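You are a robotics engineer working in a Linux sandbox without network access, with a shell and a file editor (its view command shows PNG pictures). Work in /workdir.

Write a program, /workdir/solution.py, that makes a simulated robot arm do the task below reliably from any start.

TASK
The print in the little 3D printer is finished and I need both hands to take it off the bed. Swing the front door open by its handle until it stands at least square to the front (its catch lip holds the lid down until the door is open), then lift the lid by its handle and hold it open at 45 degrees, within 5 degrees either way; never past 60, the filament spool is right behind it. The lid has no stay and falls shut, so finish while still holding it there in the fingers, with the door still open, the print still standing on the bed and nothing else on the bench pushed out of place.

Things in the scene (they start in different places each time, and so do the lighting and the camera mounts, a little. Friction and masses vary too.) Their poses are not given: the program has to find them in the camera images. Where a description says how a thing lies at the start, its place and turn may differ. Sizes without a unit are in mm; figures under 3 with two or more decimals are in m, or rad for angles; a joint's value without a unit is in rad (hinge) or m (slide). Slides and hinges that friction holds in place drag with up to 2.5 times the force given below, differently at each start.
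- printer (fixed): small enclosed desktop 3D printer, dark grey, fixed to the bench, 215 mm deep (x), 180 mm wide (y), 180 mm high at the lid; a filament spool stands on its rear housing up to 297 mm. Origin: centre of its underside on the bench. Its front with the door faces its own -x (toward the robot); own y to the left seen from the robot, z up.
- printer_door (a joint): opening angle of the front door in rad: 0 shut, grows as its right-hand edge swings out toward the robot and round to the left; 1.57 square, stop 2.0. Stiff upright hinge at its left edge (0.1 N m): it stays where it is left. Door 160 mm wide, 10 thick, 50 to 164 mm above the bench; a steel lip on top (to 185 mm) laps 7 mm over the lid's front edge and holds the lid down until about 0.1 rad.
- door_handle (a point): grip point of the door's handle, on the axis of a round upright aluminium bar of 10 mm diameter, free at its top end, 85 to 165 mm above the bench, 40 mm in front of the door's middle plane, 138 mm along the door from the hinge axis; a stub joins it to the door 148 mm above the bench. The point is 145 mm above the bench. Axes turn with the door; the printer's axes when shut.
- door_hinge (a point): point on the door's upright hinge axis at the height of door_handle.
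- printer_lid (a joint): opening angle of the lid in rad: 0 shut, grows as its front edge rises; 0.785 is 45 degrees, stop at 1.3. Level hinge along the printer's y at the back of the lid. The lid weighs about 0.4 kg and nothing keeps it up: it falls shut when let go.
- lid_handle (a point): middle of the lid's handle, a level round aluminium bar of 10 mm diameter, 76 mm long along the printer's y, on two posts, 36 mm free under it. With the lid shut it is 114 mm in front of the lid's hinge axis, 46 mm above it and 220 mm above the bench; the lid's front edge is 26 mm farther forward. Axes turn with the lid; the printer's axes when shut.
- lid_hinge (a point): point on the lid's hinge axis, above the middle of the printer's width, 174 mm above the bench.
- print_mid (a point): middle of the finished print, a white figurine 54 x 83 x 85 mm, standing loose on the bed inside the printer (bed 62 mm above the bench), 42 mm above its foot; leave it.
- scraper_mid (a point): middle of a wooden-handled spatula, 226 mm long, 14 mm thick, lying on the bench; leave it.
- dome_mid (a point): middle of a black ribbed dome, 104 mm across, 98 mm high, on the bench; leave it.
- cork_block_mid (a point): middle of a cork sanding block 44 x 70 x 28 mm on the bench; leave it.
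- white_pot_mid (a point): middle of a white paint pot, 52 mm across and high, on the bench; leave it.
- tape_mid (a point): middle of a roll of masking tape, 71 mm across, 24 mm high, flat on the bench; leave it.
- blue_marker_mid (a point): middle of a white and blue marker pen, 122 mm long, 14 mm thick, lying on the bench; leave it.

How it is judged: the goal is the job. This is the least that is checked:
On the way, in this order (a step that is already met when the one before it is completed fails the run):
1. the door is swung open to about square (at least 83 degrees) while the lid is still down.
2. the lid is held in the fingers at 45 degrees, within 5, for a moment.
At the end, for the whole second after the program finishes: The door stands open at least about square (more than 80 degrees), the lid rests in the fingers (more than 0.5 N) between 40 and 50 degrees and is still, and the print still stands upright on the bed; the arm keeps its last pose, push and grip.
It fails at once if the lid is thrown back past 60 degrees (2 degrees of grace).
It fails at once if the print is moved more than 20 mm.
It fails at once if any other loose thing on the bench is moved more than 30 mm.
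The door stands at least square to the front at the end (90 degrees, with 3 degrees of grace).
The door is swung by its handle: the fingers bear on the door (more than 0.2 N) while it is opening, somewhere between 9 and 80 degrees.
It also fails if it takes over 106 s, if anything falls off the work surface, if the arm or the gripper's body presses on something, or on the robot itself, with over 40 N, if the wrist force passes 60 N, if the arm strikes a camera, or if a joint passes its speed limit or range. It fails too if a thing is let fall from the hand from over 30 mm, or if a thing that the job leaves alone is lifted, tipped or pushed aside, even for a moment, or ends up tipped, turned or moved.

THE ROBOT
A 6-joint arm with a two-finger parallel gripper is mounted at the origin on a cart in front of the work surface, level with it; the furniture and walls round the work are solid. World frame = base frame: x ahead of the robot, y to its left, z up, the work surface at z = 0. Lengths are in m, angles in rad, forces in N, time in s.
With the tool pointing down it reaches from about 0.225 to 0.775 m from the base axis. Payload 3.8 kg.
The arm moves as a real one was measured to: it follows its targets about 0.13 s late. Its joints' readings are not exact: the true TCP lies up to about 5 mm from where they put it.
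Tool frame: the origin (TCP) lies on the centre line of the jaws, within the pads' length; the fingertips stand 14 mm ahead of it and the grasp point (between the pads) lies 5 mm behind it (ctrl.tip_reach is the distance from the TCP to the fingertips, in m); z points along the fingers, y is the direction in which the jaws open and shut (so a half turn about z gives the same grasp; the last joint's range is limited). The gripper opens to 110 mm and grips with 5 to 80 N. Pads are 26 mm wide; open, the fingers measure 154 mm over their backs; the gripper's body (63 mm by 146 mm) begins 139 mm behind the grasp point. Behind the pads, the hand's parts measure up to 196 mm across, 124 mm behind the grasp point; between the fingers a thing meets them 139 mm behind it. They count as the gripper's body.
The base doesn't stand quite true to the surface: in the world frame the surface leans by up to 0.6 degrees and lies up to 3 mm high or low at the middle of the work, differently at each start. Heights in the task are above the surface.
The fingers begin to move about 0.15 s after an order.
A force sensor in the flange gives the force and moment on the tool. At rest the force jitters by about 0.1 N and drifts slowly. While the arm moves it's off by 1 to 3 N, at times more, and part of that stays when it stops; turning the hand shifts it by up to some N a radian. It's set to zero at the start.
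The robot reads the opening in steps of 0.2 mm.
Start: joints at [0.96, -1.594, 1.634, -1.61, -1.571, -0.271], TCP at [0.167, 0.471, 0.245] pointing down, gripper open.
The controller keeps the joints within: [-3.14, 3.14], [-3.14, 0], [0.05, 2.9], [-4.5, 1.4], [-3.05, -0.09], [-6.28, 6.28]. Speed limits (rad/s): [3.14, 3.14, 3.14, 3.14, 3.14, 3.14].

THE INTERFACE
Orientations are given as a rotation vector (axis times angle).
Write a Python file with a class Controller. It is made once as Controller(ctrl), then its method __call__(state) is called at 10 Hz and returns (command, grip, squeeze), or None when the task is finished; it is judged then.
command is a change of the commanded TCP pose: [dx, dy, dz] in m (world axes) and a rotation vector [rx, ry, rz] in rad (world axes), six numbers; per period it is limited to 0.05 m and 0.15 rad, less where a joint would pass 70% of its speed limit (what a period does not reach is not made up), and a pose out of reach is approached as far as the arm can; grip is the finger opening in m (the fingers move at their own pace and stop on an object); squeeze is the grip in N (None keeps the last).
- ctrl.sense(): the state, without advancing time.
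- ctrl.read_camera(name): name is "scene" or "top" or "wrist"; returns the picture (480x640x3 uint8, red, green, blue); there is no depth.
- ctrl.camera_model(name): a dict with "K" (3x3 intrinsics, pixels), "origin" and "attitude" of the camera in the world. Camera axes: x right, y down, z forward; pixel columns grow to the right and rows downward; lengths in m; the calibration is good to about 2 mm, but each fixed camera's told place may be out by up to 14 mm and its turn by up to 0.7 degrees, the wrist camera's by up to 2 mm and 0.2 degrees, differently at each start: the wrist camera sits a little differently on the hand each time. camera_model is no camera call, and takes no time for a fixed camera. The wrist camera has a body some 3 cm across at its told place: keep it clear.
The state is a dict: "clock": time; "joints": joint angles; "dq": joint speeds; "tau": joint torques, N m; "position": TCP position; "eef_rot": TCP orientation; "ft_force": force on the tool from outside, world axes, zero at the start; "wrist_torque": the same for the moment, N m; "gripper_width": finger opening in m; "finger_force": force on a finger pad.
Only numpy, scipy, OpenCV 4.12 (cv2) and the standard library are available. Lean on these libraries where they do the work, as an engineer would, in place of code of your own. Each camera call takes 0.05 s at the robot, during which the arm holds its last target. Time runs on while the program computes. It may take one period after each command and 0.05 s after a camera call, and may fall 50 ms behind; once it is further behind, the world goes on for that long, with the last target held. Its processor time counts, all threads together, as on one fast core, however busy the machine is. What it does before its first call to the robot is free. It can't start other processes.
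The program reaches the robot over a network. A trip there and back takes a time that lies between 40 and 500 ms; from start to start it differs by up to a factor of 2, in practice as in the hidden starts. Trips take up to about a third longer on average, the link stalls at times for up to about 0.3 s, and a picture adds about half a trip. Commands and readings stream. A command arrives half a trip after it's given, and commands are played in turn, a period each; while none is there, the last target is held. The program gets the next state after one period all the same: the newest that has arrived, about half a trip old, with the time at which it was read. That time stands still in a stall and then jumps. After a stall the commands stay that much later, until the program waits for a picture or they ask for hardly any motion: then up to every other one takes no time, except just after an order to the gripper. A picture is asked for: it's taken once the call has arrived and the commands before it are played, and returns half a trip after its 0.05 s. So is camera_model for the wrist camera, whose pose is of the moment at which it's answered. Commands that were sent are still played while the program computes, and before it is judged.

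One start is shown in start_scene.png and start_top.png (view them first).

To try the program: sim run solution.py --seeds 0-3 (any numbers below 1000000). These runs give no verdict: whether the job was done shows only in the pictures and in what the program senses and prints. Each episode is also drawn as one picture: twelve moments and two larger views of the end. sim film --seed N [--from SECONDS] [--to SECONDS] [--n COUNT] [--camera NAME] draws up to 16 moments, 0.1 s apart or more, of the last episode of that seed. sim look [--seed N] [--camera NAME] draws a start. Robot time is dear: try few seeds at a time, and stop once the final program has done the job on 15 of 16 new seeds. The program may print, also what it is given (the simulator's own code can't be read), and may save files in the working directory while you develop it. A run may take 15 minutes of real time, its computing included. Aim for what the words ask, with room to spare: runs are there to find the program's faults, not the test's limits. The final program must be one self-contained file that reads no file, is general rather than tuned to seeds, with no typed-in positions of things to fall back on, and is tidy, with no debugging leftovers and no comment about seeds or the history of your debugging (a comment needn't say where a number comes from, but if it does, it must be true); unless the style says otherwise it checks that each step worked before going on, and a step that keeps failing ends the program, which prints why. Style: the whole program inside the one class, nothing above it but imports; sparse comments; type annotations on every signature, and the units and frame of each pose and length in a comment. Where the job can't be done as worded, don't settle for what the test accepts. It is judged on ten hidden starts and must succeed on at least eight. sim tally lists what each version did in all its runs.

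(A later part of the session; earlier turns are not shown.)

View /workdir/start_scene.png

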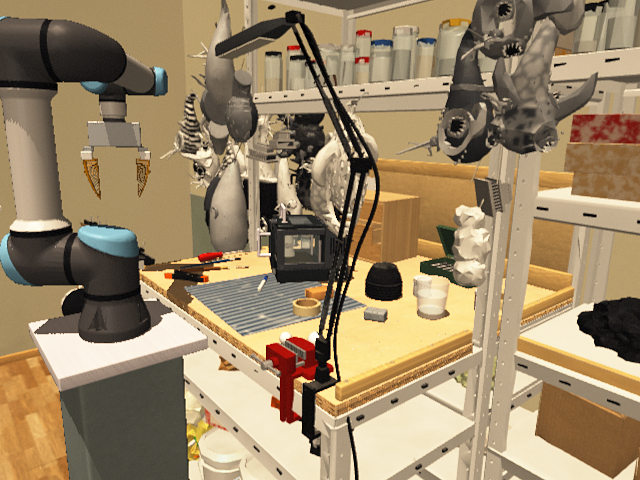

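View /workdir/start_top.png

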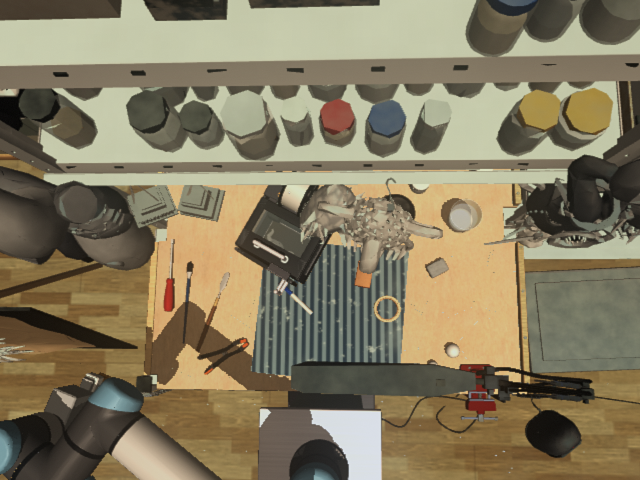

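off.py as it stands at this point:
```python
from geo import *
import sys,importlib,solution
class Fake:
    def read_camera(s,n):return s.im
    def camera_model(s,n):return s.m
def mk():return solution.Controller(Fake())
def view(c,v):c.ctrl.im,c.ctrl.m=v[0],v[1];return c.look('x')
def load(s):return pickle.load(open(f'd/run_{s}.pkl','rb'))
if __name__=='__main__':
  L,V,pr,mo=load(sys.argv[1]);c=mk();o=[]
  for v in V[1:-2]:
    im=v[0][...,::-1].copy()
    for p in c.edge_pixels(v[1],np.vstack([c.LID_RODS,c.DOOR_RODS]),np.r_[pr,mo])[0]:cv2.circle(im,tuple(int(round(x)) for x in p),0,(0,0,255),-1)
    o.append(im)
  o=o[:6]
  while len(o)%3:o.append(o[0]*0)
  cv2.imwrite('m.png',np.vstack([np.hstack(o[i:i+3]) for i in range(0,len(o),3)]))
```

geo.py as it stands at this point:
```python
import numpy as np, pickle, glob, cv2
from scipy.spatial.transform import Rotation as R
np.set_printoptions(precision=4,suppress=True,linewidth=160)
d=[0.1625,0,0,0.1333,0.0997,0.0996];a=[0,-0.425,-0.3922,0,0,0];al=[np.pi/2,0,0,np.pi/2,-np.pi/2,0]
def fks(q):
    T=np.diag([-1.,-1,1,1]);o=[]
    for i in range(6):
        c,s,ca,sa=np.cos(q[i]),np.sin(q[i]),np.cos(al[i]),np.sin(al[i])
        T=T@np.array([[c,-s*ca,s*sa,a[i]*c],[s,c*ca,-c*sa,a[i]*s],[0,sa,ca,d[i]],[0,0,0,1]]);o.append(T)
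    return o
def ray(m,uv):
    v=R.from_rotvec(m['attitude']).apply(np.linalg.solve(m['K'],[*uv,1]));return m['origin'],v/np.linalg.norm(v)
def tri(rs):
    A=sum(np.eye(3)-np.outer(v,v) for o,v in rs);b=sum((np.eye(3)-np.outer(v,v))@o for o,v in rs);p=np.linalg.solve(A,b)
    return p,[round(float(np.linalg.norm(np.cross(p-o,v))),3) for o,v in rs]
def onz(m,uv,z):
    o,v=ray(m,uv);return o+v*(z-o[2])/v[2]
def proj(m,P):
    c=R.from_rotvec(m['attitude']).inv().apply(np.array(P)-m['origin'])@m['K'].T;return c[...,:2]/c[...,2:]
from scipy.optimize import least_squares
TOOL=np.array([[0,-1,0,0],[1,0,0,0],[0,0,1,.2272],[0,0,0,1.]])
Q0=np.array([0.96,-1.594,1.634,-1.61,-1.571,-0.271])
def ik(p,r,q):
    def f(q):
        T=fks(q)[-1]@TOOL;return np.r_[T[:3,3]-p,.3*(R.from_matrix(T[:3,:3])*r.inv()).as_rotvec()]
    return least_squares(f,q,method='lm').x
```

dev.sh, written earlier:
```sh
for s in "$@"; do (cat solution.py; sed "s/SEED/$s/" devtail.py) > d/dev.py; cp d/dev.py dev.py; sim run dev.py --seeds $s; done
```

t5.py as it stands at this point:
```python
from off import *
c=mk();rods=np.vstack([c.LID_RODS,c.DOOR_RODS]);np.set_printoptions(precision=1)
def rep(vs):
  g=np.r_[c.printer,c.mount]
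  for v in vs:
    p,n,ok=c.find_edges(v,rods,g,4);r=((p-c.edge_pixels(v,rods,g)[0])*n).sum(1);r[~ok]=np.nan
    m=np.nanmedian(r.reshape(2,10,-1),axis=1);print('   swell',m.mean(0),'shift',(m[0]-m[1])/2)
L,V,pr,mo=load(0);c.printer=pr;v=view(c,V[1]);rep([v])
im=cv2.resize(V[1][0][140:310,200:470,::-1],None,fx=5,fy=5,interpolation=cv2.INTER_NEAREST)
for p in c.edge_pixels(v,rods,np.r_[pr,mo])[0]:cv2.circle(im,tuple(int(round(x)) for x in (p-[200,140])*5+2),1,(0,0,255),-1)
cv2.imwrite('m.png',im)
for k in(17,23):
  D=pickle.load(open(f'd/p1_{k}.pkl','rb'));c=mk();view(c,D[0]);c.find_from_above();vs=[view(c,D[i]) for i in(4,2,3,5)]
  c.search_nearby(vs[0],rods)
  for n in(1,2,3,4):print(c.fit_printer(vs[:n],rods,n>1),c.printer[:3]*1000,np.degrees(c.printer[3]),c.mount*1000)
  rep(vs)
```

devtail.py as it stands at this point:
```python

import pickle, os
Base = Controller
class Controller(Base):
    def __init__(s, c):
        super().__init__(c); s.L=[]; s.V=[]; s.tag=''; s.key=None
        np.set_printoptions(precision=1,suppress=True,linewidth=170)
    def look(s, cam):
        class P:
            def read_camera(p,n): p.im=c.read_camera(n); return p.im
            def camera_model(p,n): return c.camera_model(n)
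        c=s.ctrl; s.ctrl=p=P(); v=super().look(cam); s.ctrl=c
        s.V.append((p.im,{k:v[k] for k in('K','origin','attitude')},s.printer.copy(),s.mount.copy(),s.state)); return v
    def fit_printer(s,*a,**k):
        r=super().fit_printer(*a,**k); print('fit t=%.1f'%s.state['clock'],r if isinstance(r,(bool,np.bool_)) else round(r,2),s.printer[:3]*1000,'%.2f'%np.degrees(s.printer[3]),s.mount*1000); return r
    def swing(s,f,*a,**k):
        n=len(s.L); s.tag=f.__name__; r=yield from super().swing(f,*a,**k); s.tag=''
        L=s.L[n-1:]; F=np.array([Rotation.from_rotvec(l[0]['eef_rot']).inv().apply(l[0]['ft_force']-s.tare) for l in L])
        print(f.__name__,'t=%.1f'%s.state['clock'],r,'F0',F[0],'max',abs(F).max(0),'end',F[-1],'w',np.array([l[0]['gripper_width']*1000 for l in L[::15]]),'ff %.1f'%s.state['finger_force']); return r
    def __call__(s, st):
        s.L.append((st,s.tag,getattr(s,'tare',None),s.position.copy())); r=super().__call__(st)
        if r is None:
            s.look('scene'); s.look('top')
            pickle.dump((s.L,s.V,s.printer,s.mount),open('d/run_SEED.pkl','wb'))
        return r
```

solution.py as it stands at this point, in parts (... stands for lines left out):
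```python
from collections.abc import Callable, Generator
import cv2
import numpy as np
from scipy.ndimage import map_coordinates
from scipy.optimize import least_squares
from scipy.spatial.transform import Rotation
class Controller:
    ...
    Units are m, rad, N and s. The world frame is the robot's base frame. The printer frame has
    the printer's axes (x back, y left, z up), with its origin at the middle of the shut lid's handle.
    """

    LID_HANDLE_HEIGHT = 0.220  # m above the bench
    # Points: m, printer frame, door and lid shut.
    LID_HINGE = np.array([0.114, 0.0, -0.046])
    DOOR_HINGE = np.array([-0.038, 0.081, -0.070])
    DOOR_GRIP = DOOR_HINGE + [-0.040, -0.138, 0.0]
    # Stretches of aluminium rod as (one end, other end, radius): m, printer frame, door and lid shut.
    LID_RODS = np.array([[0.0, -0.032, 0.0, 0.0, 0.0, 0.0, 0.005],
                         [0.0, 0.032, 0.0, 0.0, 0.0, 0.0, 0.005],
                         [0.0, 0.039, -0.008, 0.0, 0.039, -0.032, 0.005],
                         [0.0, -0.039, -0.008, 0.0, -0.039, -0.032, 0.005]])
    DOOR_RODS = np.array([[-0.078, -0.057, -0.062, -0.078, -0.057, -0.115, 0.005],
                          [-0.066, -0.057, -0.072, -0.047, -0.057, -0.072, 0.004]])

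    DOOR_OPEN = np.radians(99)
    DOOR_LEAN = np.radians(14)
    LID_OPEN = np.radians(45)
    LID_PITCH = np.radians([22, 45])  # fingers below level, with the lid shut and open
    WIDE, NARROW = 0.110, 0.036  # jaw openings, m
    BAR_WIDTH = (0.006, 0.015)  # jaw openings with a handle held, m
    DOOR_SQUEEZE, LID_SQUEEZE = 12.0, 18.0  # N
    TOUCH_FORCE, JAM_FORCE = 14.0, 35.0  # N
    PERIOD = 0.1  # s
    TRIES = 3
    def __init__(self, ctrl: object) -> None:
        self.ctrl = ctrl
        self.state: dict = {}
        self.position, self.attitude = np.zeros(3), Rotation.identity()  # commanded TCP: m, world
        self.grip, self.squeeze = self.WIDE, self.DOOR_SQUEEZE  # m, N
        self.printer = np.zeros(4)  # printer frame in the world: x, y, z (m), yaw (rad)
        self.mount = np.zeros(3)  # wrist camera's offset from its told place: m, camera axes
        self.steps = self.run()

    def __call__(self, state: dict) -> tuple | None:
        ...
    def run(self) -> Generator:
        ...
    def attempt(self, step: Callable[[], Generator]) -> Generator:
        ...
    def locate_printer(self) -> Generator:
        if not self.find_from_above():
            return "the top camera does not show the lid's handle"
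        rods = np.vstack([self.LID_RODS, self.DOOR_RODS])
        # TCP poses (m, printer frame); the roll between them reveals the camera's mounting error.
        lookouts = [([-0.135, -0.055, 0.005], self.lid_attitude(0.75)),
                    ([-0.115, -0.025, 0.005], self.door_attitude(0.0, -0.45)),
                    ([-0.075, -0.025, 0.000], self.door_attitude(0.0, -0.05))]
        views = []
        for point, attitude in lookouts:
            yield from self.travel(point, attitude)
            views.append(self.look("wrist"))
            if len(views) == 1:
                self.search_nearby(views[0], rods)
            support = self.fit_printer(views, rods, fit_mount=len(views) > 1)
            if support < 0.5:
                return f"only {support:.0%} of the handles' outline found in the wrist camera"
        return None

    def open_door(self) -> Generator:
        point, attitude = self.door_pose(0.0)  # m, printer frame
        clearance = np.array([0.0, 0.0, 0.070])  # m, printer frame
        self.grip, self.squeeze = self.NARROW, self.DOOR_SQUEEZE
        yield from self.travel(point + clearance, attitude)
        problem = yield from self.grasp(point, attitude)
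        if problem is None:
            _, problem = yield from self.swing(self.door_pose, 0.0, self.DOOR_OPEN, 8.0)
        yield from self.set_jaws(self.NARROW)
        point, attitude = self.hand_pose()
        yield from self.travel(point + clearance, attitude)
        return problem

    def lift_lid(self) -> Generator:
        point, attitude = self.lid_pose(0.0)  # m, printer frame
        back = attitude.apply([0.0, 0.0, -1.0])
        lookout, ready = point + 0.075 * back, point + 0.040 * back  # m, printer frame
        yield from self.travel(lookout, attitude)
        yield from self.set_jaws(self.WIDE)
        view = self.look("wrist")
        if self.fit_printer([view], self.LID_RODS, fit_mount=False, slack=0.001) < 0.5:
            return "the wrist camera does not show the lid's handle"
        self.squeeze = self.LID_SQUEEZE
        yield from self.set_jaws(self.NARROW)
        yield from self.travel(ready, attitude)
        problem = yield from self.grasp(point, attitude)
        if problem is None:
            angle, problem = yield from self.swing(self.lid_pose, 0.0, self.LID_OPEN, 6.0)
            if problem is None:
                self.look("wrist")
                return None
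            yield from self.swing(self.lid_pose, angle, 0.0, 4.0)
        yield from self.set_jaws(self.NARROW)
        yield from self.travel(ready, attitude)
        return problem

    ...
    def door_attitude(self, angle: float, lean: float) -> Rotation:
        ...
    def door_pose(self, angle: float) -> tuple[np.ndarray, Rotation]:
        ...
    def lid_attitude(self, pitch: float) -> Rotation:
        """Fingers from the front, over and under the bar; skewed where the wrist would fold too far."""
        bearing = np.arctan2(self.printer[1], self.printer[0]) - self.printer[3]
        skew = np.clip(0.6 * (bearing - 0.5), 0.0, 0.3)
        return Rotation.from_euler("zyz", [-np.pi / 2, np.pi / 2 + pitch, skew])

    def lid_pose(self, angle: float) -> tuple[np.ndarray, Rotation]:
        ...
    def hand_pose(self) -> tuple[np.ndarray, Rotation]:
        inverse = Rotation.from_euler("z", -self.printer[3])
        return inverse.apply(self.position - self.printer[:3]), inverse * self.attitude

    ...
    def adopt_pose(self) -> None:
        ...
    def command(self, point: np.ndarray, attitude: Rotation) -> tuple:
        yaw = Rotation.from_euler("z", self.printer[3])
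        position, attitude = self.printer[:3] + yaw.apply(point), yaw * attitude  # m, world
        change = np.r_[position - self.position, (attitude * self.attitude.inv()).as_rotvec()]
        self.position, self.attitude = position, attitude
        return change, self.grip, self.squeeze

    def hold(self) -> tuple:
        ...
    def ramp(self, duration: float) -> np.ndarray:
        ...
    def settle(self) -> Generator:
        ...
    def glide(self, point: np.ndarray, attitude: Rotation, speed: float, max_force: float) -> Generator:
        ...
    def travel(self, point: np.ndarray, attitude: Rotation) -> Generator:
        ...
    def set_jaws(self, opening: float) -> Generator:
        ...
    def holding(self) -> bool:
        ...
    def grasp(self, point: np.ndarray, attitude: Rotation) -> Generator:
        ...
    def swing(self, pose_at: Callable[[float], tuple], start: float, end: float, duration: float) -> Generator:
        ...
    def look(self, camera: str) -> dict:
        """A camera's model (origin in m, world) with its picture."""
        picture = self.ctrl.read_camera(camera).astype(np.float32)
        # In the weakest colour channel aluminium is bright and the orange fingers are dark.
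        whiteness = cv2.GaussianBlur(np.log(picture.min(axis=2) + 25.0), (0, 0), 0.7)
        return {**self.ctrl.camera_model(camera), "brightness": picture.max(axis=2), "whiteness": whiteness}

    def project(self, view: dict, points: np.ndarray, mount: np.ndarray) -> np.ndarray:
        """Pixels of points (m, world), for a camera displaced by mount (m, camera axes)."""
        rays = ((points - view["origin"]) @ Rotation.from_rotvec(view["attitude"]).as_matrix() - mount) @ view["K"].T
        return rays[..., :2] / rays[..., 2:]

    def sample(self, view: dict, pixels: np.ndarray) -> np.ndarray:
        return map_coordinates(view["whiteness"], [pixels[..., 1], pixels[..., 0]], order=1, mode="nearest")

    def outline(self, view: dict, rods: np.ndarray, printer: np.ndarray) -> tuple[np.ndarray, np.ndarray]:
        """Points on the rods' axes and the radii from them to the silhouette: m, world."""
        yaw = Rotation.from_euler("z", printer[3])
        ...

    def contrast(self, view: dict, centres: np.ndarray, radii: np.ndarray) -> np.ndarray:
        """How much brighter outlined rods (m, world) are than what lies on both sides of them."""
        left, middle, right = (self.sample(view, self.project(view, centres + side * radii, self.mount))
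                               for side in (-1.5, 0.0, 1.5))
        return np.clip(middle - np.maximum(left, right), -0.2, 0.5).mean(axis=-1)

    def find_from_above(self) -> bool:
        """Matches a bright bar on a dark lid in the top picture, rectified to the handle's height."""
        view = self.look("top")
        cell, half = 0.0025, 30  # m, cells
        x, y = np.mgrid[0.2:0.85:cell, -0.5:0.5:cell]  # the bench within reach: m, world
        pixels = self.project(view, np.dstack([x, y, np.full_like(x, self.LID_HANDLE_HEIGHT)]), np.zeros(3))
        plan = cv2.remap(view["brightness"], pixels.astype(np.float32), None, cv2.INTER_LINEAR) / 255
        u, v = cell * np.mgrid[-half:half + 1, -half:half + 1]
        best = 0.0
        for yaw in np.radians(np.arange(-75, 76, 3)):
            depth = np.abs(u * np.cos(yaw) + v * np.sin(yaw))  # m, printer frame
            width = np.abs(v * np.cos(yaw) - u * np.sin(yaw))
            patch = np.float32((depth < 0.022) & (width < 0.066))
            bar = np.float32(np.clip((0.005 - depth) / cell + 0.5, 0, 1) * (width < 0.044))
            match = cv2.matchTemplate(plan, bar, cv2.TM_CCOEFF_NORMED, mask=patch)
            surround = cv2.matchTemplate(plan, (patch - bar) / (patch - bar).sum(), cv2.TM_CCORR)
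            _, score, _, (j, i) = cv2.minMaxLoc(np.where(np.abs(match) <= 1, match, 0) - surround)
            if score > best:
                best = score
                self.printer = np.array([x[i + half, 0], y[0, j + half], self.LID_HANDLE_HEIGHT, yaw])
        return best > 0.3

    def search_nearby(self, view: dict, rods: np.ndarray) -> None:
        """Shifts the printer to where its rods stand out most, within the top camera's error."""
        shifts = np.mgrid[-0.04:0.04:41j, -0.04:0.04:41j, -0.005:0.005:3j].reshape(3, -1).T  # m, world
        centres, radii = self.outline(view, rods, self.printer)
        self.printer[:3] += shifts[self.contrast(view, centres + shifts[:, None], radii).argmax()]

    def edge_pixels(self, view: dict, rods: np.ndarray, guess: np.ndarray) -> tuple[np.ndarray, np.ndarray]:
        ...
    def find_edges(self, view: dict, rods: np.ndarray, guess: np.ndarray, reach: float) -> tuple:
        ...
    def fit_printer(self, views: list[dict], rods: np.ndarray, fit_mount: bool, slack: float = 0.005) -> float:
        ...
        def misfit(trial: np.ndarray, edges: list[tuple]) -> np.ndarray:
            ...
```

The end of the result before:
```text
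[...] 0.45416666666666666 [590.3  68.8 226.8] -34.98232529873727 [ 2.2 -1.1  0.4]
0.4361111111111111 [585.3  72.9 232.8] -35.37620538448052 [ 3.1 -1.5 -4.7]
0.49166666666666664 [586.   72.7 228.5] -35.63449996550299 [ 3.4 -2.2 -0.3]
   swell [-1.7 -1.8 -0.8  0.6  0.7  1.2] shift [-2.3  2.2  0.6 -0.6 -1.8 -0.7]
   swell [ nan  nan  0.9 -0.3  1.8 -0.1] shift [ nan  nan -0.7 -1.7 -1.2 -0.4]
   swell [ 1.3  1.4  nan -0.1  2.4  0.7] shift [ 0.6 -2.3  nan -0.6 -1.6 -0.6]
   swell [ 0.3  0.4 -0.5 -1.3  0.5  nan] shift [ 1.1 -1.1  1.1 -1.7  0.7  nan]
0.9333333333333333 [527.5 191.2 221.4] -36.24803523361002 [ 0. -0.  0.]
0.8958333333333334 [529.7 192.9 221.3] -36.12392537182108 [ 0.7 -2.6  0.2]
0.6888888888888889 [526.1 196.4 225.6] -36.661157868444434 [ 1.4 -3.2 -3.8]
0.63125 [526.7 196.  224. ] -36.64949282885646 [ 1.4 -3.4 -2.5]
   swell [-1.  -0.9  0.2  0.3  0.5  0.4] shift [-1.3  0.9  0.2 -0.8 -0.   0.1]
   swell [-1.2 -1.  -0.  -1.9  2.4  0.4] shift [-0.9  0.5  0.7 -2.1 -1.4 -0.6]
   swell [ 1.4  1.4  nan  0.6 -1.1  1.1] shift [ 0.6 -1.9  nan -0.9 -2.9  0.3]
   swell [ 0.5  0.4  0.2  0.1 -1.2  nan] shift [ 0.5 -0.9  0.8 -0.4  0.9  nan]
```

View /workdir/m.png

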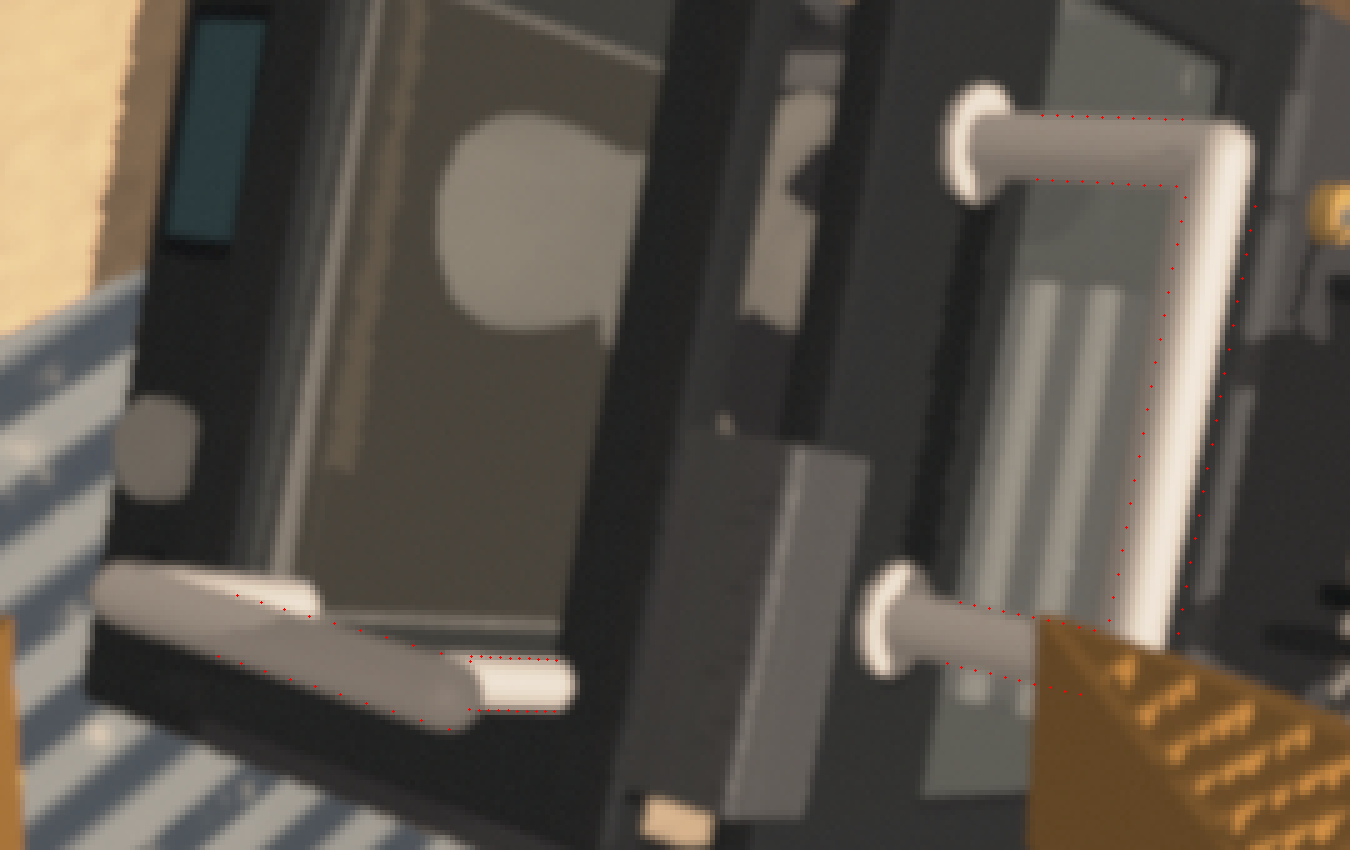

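```bash
cd /workdir; cat > t6.py <<'E'
from off import *
D=pickle.load(open('d/p1_23.pkl','rb'));p=np.array([.5275,.1912,.2214]);Rz=R.from_euler('z',-36.2,degrees=True)
rows=[]
for pl in(0,1):
  o=[]
  for i in(4,5,2):
    a,b=np.mgrid[0:440,0:480]*.0005
    P=np.dstack([.15-a,.12-b,0*a-.04]) if pl==0 else np.dstack([0*a-.043,.12-b,-.02-a])
    uv=proj(D[i][1],Rz.apply(P.reshape(-1,3))+p).reshape(440,480,2).astype(np.float32)
    im=cv2.remap(np.uint8(255*(D[i][0][...,::-1]/255)**.6),uv,None,cv2.INTER_CUBIC)
    for k in range(0,480,40):cv2.putText(im,str(120-k//2),(k,10),0,.33,(0,0,255));im[::6,k]=(0,0,255)
    for k in range(0,440,40):cv2.putText(im,str((150 if pl==0 else -20)-k//2),(0,k),0,.33,(255,0,0));im[k,::6]=(0,0,255)
    o.append(im)
  rows.append(np.hstack(o))
cv2.imwrite('m.png',np.vstack(rows))
E
python3 t6.py
```

View /workdir/m.png

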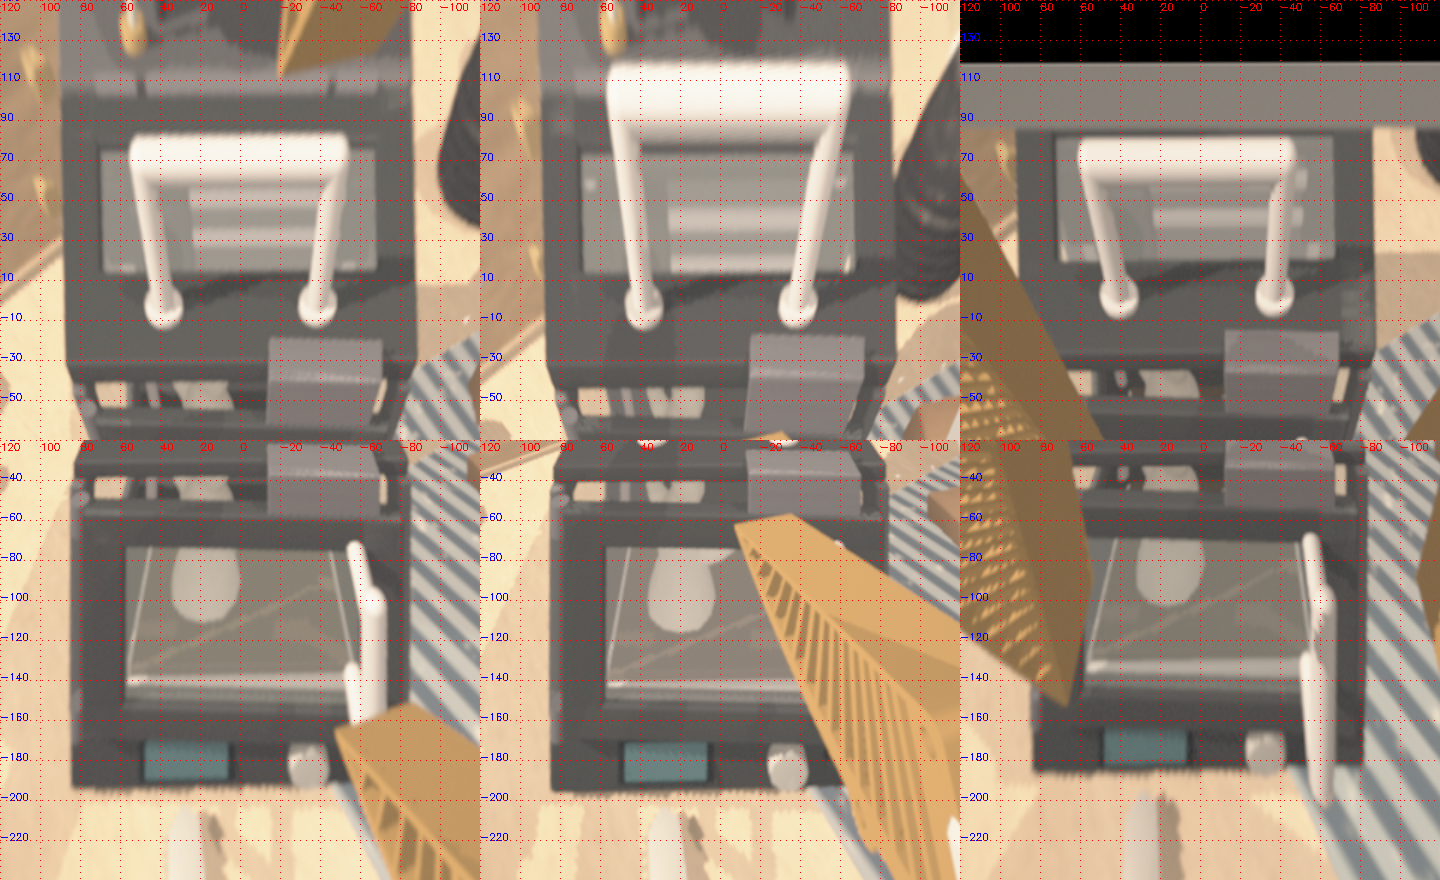

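```bash
cd /workdir; cat > ba.py <<'E'
from geo import *
import sys
from scipy.ndimage import map_coordinates as mc
P0=dict(ly=89,wx=18,wy=69,wb=80,dx=-43,dz=-72,dl=57,bx=-26,cy=89,cx=-26,hx=-78,hy=-58,py=38,sx=-27,s1=-188,s2=-212,sl=50,sr=6)
def model(v):
    g=type('o',(),dict(zip(P0,v)))
    E=[[-20,g.ly,-40,90,g.ly,-40,0],[90,-g.ly,-40,-20,-g.ly,-40,0],[g.wx,-62,-40,g.wx,62,-40,0],[74,g.wy,-40,24,g.wy,-40,0],[24,-g.wy,-40,74,-g.wy,-40,0],
       [g.dx,52,g.dz,g.dx,-42,g.dz,0],[g.dx,g.dl,-135,g.dx,g.dl,-78,0],[g.bx,82,-220,g.bx,-82,-220,0],[g.cx,g.cy,-60,g.cx,g.cy,-210,0],[g.cx,-g.cy,-210,g.cx,-g.cy,-60,0]]
    E[0]=E[0][3:6]+E[0][:3]+[0];E[1]=E[1][3:6]+E[1][:3]+[0];E[3]=E[3][3:6]+E[3][:3]+[0];E[4]=E[4][3:6]+E[4][:3]+[0]
    for r in [[0,-32,0,0,32,0,5],[0,g.py,-8,0,g.py,-30,5],[0,-g.py,-8,0,-g.py,-30,5],[g.hx,g.hy,-62,g.hx,g.hy,-100,5],[g.hx+14,g.hy,-72,g.hx+31,g.hy,-72,4]]:E+=[r,r[3:6]+r[:3]+r[6:]]
    return np.array(E)/1000
N=16
def pix(E,s,m):
    Rp=R.from_rotvec([*s[4:6],0])*R.from_euler('z',s[3]);Rc=R.from_rotvec(m['attitude'])
    m=dict(K=m['K'],origin=m['origin']+Rc.apply(s[6:9]),attitude=(Rc*R.from_rotvec(s[9:12])).as_rotvec())
    C=s[:3]+Rp.apply(np.linspace(E[:,:3],E[:,3:6],N).reshape(-1,3));E=np.tile(E,(N,1));n=np.cross(Rp.apply(E[:,3:6]-E[:,:3]),C-m['origin']);n/=np.linalg.norm(n,axis=1)[:,None]
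    u=proj(m,C+n*E[:,6:]);d=proj(m,C+n*(E[:,6:]+.001))-u;return u,d/np.linalg.norm(d,axis=1)[:,None]
S=[(pickle.load(open('d/p1_17.pkl','rb'))[2:],[.591,.0668,.2214,-.596]),(pickle.load(open('d/p1_23.pkl','rb'))[2:],[.5285,.192,.2214,-.632])]
for s in sys.argv[1:]:
    L,V,pr,mo=pickle.load(open(f'd/run_{s}.pkl','rb'));S.append(([v for v in V[1:4] if v[1]['K'][0,0]<450],list(pr)))
x=np.r_[list(P0.values()),np.concatenate([s[1]+[0]*8 for s in S])];n0=len(P0);x0=x.copy()
sc=np.r_[[5]*n0,np.tile([.02]*3+[.1]+[.007]*2+[.0015]*3+[.002]*3,len(S))]
for w in(7,5,3,3):
    M=[]
    for i,(V,_) in enumerate(S):
        for v in V:
            g=cv2.GaussianBlur(v[0].min(2).astype(np.float32),(0,0),.7);u,n=pix(model(x[:n0]),x[n0+12*i:],v[1]);s=np.arange(-w,w+.01,.1)
            q=u[:,None]+s[:,None]*n[:,None];f=lambda q:mc(g,[q[...,1],q[...,0]],order=3,mode='nearest');gr=f(q-.7*n[:,None])-f(q+.7*n[:,None]);k=gr.argmax(1)
            M.append((i,v[1],u+s[k][:,None]*n,n,(gr.max(1)>5)&(abs(s[k])<w-.2)))
    def rs(x):E=model(x[:n0]);return [((pix(E,x[n0+12*i:],m)[0]-u)*n).sum(1) for i,m,u,n,ok in M]
    o=least_squares(lambda x:np.concatenate([(x-x0)/sc*.5]+[r[m[4]] for r,m in zip(rs(x),M)]),x,loss='cauchy',f_scale=1 if w>3 else .5,x_scale=sc,ftol=1e-5);x=o.x
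print({k:round(float(v),1) for k,v in zip(P0,x)});np.set_printoptions(precision=1,linewidth=200);print(x[n0:].reshape(-1,12)*1000)
for r,m in zip(rs(x),M):
    r=np.where(m[4],r,np.nan).reshape(N,-1);print(m[0],' '.join('%4.1f'%np.nanmedian(c) if np.isfinite(c).sum()>5 else '  . ' for c in r.T))
E
python3 ba.py 0
```

```text
{'ly': 87.5, 'wx': 16.7, 'wy': 67.6, 'wb': 80.0, 'dx': -41.4, 'dz': -72.5, 'dl': 56.7, 'bx': -21.7, 'cy': 87.8, 'cx': -31.6, 'hx': -76.0, 'hy': -55.8, 'py': 38.2, 'sx': -27.0, 's1': -188.0, 's2': -212.0, 'sl': 50.0, 'sr': 6.0}
[[ 588.6   68.4  223.8 -572.1   10.9   -7.6    1.    -0.8    1.4   -1.9    0.9   -2. ]
 [ 526.1  195.1  222.8 -618.     1.3   -5.7   -0.2   -2.7    1.3   -0.6    3.7   -0.1]
 [ 512.4  150.3  224.2 -621.6   10.8    1.8    0.    -0.     0.    -0.1    0.3   -0.1]]
0 -0.1   .   0.1  0.1 -0.3  0.0   .   0.1 -0.4  0.2   .    .   1.6   .    .    .   0.3 -1.0  0.6  0.2
0   .   1.9   .    .  -1.7 -0.2   .    .  -0.0 -0.6   .   0.3   .    .  -0.0 -0.1   .   0.3  0.1  0.1
0  0.2   .   0.1 -0.1  0.1 -0.0 -0.1 -0.1  0.1  0.1   .  -0.2  1.3  0.3  1.9  1.8  0.0 -0.1  0.4 -0.0
0 -0.1 -0.1 -0.4  0.3  0.6 -0.1  0.0 -0.2  0.1  0.4 -0.1 -0.2  0.6  0.7  0.2  2.0   .    .    .    . 
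1  0.1  0.3  0.1 -0.4 -0.4  0.8  0.9  0.5 -0.1 -0.1  2.6  0.3  0.1  0.1  0.1  0.1 -0.1 -0.8 -0.0  0.4
1   .   1.7   .    .  -1.7  0.5   .    .   0.1 -1.3 -2.0 -0.1   .    .  -0.3 -0.3   .  -2.6  0.2  0.0
1 -0.1  0.0  0.1 -0.3 -0.0  0.5  0.0  0.4 -0.2 -0.2  2.6  0.1  0.1  0.0 -0.2 -0.1 -0.3 -0.2 -0.1  0.0
1 -0.3 -0.5 -0.2 -0.2  0.9 -0.2 -0.1  0.2 -0.1 -0.6 -0.0 -0.2 -0.0  0.3  0.1 -0.1   .   1.2   .    . 
2 -0.2 -0.1 -0.1  0.1  0.1 -0.1 -0.1 -0.1  0.1  0.1   .  -0.1  0.1 -0.0   .   0.7  0.0 -0.4  0.2 -0.1
2 -0.1 -0.1 -0.1  0.1  0.2 -0.1 -0.1 -0.1  0.1  0.1   .  -0.1  0.1 -0.1   .   0.7  0.0 -0.4  0.2 -0.1
```

```bash
cd /workdir; python3 - <<'E'
s=open('solution.py').read()
def between(a,b,new):
    global s
    i=s.index(a);j=s.index(b,i) if b else len(s);s=s[:i]+new+s[j:]
def rep(a,b):
    global s
    assert a in s,a
    s=s.replace(a,b)
rep("[-0.038, 0.081, -0.070]","[-0.036, 0.082, -0.070]")
between("    # Stretches of","    DOOR_OPEN =",'''    # Edges as (start, end, radius of the rod or 0): mm, printer frame, door and lid shut.
    # Seen from a camera in front, an edge is brighter on its left than on its right.
    LID_EDGES = np.array([
        [90, 87.5, -40, -20, 87.5, -40, 0], [-20, -87.5, -40, 90, -87.5, -40, 0],  # sides
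        [24, 67.5, -40, 74, 67.5, -40, 0], [74, -67.5, -40, 24, -67.5, -40, 0],  # window
        [17, -62, -40, 17, 62, -40, 0],
        [0, -32, 0, 0, 32, 0, 5], [0, 32, 0, 0, -32, 0, 5],  # bar
        [0, 38, -8, 0, 38, -30, 5], [0, 38, -30, 0, 38, -8, 5],  # posts
        [0, -38, -8, 0, -38, -30, 5], [0, -38, -30, 0, -38, -8, 5]])
    FRONT_EDGES = np.array([
        [-31.5, 87.5, -60, -31.5, 87.5, -210, 0], [-31.5, -87.5, -210, -31.5, -87.5, -60, 0],  # case
        [-22, 82, -220, -22, -82, -220, 0],
        [-41.5, 52, -72.5, -41.5, -42, -72.5, 0], [-41.5, 57, -135, -41.5, 57, -78, 0],  # door's window
        [-76, -56, -62, -76, -56, -100, 5], [-76, -56, -100, -76, -56, -62, 5],  # door's handle
        [-62, -56, -72, -45, -56, -72, 4], [-45, -56, -72, -62, -56, -72, 4]])

''')
rep("np.zeros(4)  # printer frame in the world: x, y, z (m), yaw (rad)","np.zeros(6)  # printer frame in the world: x, y, z (m), roll, pitch, yaw (rad)")
rep("        self.steps =","        self.tare = np.zeros(3)  # force reading before a grasp: N, world\n        self.steps =")
rep("rods = np.vstack([self.LID_RODS, self.DOOR_RODS])","edges = np.vstack([self.LID_EDGES, self.FRONT_EDGES])")
rep("views[0], rods)","views[0], edges)");rep("fit_printer(views, rods,","fit_printer(views, edges,");rep("self.LID_RODS","self.LID_EDGES")
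rep("the handles' outline","the printer's edges")
rep("[-0.135, -0.055, 0.005]","[-0.125, -0.060, 0.020]")
rep("self.printer[0]) - self.printer[3]","self.printer[0]) - self.printer[5]")
rep('Rotation.from_euler("z", -self.printer[3])','Rotation.from_euler("xyz", self.printer[3:]).inv()')
rep('''        yaw = Rotation.from_euler("z", self.printer[3])
        position, attitude = self.printer[:3] + yaw.apply(point), yaw * attitude''','''        axes = Rotation.from_euler("xyz", self.printer[3:])
        position, attitude = self.printer[:3] + axes.apply(point), axes * attitude''')
rep("np.log(picture.min(axis=2) + 25.0)","picture.min(axis=2)")
rep("self.LID_HANDLE_HEIGHT, yaw]","self.LID_HANDLE_HEIGHT, 0.0, 0.0, yaw]")
between("    def sample(","    def find_from_above",'''    def edge_pixels(self, view: dict, edges: np.ndarray, guess: np.ndarray) -> tuple[np.ndarray, np.ndarray]:
        """Pixels along the edges and normals to their dark side; guess is a printer pose, then a mount."""
        count = 14
        axes, edges = Rotation.from_euler("xyz", guess[3:6]), edges / 1000
        points = guess[:3] + axes.apply(np.linspace(edges[:, :3], edges[:, 3:6], count).reshape(-1, 3))  # m, world
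        edges = np.tile(edges, (count, 1))
        across = np.cross(axes.apply(edges[:, 3:6] - edges[:, :3]), points - view["origin"])
        across /= np.linalg.norm(across, axis=1, keepdims=True)
        points += edges[:, 6:] * across
        pixels, beside = self.project(view, np.stack([points, points + 0.001 * across]), guess[6:])
        return pixels, (beside - pixels) / np.linalg.norm(beside - pixels, axis=1, keepdims=True)

    def fall(self, view: dict, pixels: np.ndarray, step: np.ndarray) -> np.ndarray:
        """The drop in whiteness from pixels - step to pixels + step."""
        ends = np.stack([pixels - step, pixels + step])
        before, after = map_coordinates(view["whiteness"], [ends[..., 1], ends[..., 0]], order=1, mode="nearest")
        return before - after

''')
between("    def search_nearby",None,'''    def search_nearby(self, view: dict, edges: np.ndarray) -> None:
        """Shifts the printer to where its edges stand out most, within the top camera's error."""
        guess = np.r_[self.printer, self.mount]
        pixels, normals = self.edge_pixels(view, edges, guess)
        flow = [(self.edge_pixels(view, edges, guess + 0.001 * axis)[0] - pixels) / 0.001 for axis in np.eye(2, 9)]
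        shifts = np.mgrid[-0.04:0.04:41j, -0.04:0.04:41j].reshape(2, -1).T  # m, world x and y
        falls = self.fall(view, pixels + np.tensordot(shifts, flow, 1), 4 * normals)
        self.printer[:2] += shifts[np.clip(falls, -30, 30).mean(axis=1).argmax()]

    def find_edges(self, view: dict, edges: np.ndarray, guess: np.ndarray, reach: float) -> tuple:
        """The sharpest fall within reach (pixels) of each edge pixel, its normal, and whether it is clear."""
        pixels, normals = self.edge_pixels(view, edges, guess)
        offsets = np.arange(-reach, reach + 0.1, 0.25)
        falls = self.fall(view, pixels + offsets[:, None, None] * normals, 0.7 * normals)
        found = offsets[falls.argmax(axis=0)]
        return pixels + found[:, None] * normals, normals, (falls.max(axis=0) > 4) & (np.abs(found) < reach)

    def fit_printer(self, views: list[dict], edges: np.ndarray, fit_mount: bool, slack: float = 0.005) -> float:
        """Refines the printer's pose, thought good to slack (m); returns the share of edges that agree."""
        prior = guess = np.r_[self.printer, self.mount]
        spread = np.r_[slack * np.array([1, 1, 1, 1, 1, 7]), [0.0015 if fit_mount else 1e-5] * 3]  # m, rad, m

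        def misfit(trial: np.ndarray, found: list[tuple]) -> np.ndarray:
            gaps = [((self.edge_pixels(view, edges, trial)[0] - pixels) * normals).sum(axis=1)[clear]
                    for view, (pixels, normals, clear) in zip(views, found)]
            return np.concatenate([(trial - prior) / spread, np.arcsinh(2 * np.concatenate(gaps)) / 2])

        for reach in (7, 4, 2.5):
            found = [self.find_edges(view, edges, guess, reach) for view in views]
            fit = least_squares(misfit, guess, args=(found,), x_scale=spread, ftol=1e-3, max_nfev=15)
            guess = fit.x
        support = np.sum(np.abs(fit.fun[len(prior):]) < 0.9) / sum(len(clear) for _, _, clear in found)
        self.printer, self.mount = guess[:6], guess[6:]
        return support
''')
rep("        yield from self.travel(point + clearance, attitude)\n        return problem","        yield from self.travel(point + clearance, attitude)\n        self.look(\"wrist\")\n        return problem")
open('solution.py','w').write(s)
E
sed -i 's/s.printer\[3\]),s.mount/s.printer[5]),s.printer[3:5]*1000,s.mount/' devtail.py; sed -i 's/c.LID_RODS,c.DOOR_RODS/c.LID_EDGES,c.FRONT_EDGES/' off.py
cat > t5.py <<'E'
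from off import *
import time
np.set_printoptions(precision=1)
for k in(17,23):
  D=pickle.load(open(f'd/p1_{k}.pkl','rb'));c=mk();E=np.vstack([c.LID_EDGES,c.FRONT_EDGES]);view(c,D[0]);c.find_from_above();vs=[view(c,D[i]) for i in(4,2,3,5)]
  c.search_nearby(vs[0],E)
  for n in(1,2,3,4):t=time.process_time();print(round(c.fit_printer(vs[:n],E,n>1),2),c.printer*1000,c.mount*1000,round(time.process_time()-t,2))
E
python3 t5.py && bash dev.sh 0 && python3 off.py 0
```

```text
0.78 [ 587.3   69.7  223.8    5.8    0.3 -573.7] [ 0. -0.  0.] 0.12
0.66 [ 588.1   69.1  224.9   10.9    0.1 -576.4] [ 1.6 -0.1  0.3] 0.05
0.54 [ 588.7   68.1  223.8   14.6   -0.  -576.7] [1.4 0.1 1.8] 0.07
0.57 [ 588.7   67.9  223.6   15.6   -0.1 -574.9] [1.3 0.1 1.9] 0.08
0.88 [ 523.3  194.1  223.1    3.    -2.3 -621.2] [ 0. -0.  0.] 0.11
0.83 [ 525.4  195.9  223.4    3.2   -4.9 -623.2] [ 1.2 -2.5  0.6] 0.12
0.67 [ 526.   195.   222.2    3.8   -5.3 -623.9] [ 0.8 -2.3  2.4] 0.08
0.68 [ 525.9  195.2  222.7    4.2   -3.5 -622. ] [ 0.9 -2.4  1.6] 0.09
seed 0: ran (57.98 s, 1.08 s of it while the program computed)
  peaks (forces smoothed over 0.04 s; joint_speed as a share of its limit): {'wrist_N': 9.75, 'joint_speed': 0.3}
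  printed:
    fit t=6.2 0.81 [512.3 150.8 224.4] -35.80 [4.7 6.2] [-0. -0.  0.]
    fit t=11.4 0.77 [514.1 152.6 224.5] -35.84 [5.1 4.7] [ 0.9 -2.5  0.3]
    fit t=14.4 0.67 [514.6 152.3 223.9] -35.83 [4.4 5.1] [ 0.9 -2.5  1.1]
    door_pose t=32.3 (np.float64(1.7278759594743862), None) F0 [ 0.3 -2.8  1.7] max [ 8.7 15.1  5.3] end [ -8.4 -14.2  -3. ] w [7.7 7.7 7.7 7.7 7.7 7.7 7.7 7.7] ff 12.0
    fit t=40.7 0.88 [515.1 151.6 224. ] -35.37 [5.  5.5] [ 0.9 -2.5  1.1]
    lid_pose t=53.7 (np.float64(0.7853981633974483), None) F0 [-0.6 -2.1  1.7] max [3.2 3.6 5.3] end [-2.5  1.8 -1.8] w [8.2 8.2 8.2 8.  8.2] ff 18.2
seed 0 drawn, picture: /workdir/pics/film_6_0.png
1 run
```

View /workdir/pics/film_6_0.png

View /workdir/m.png

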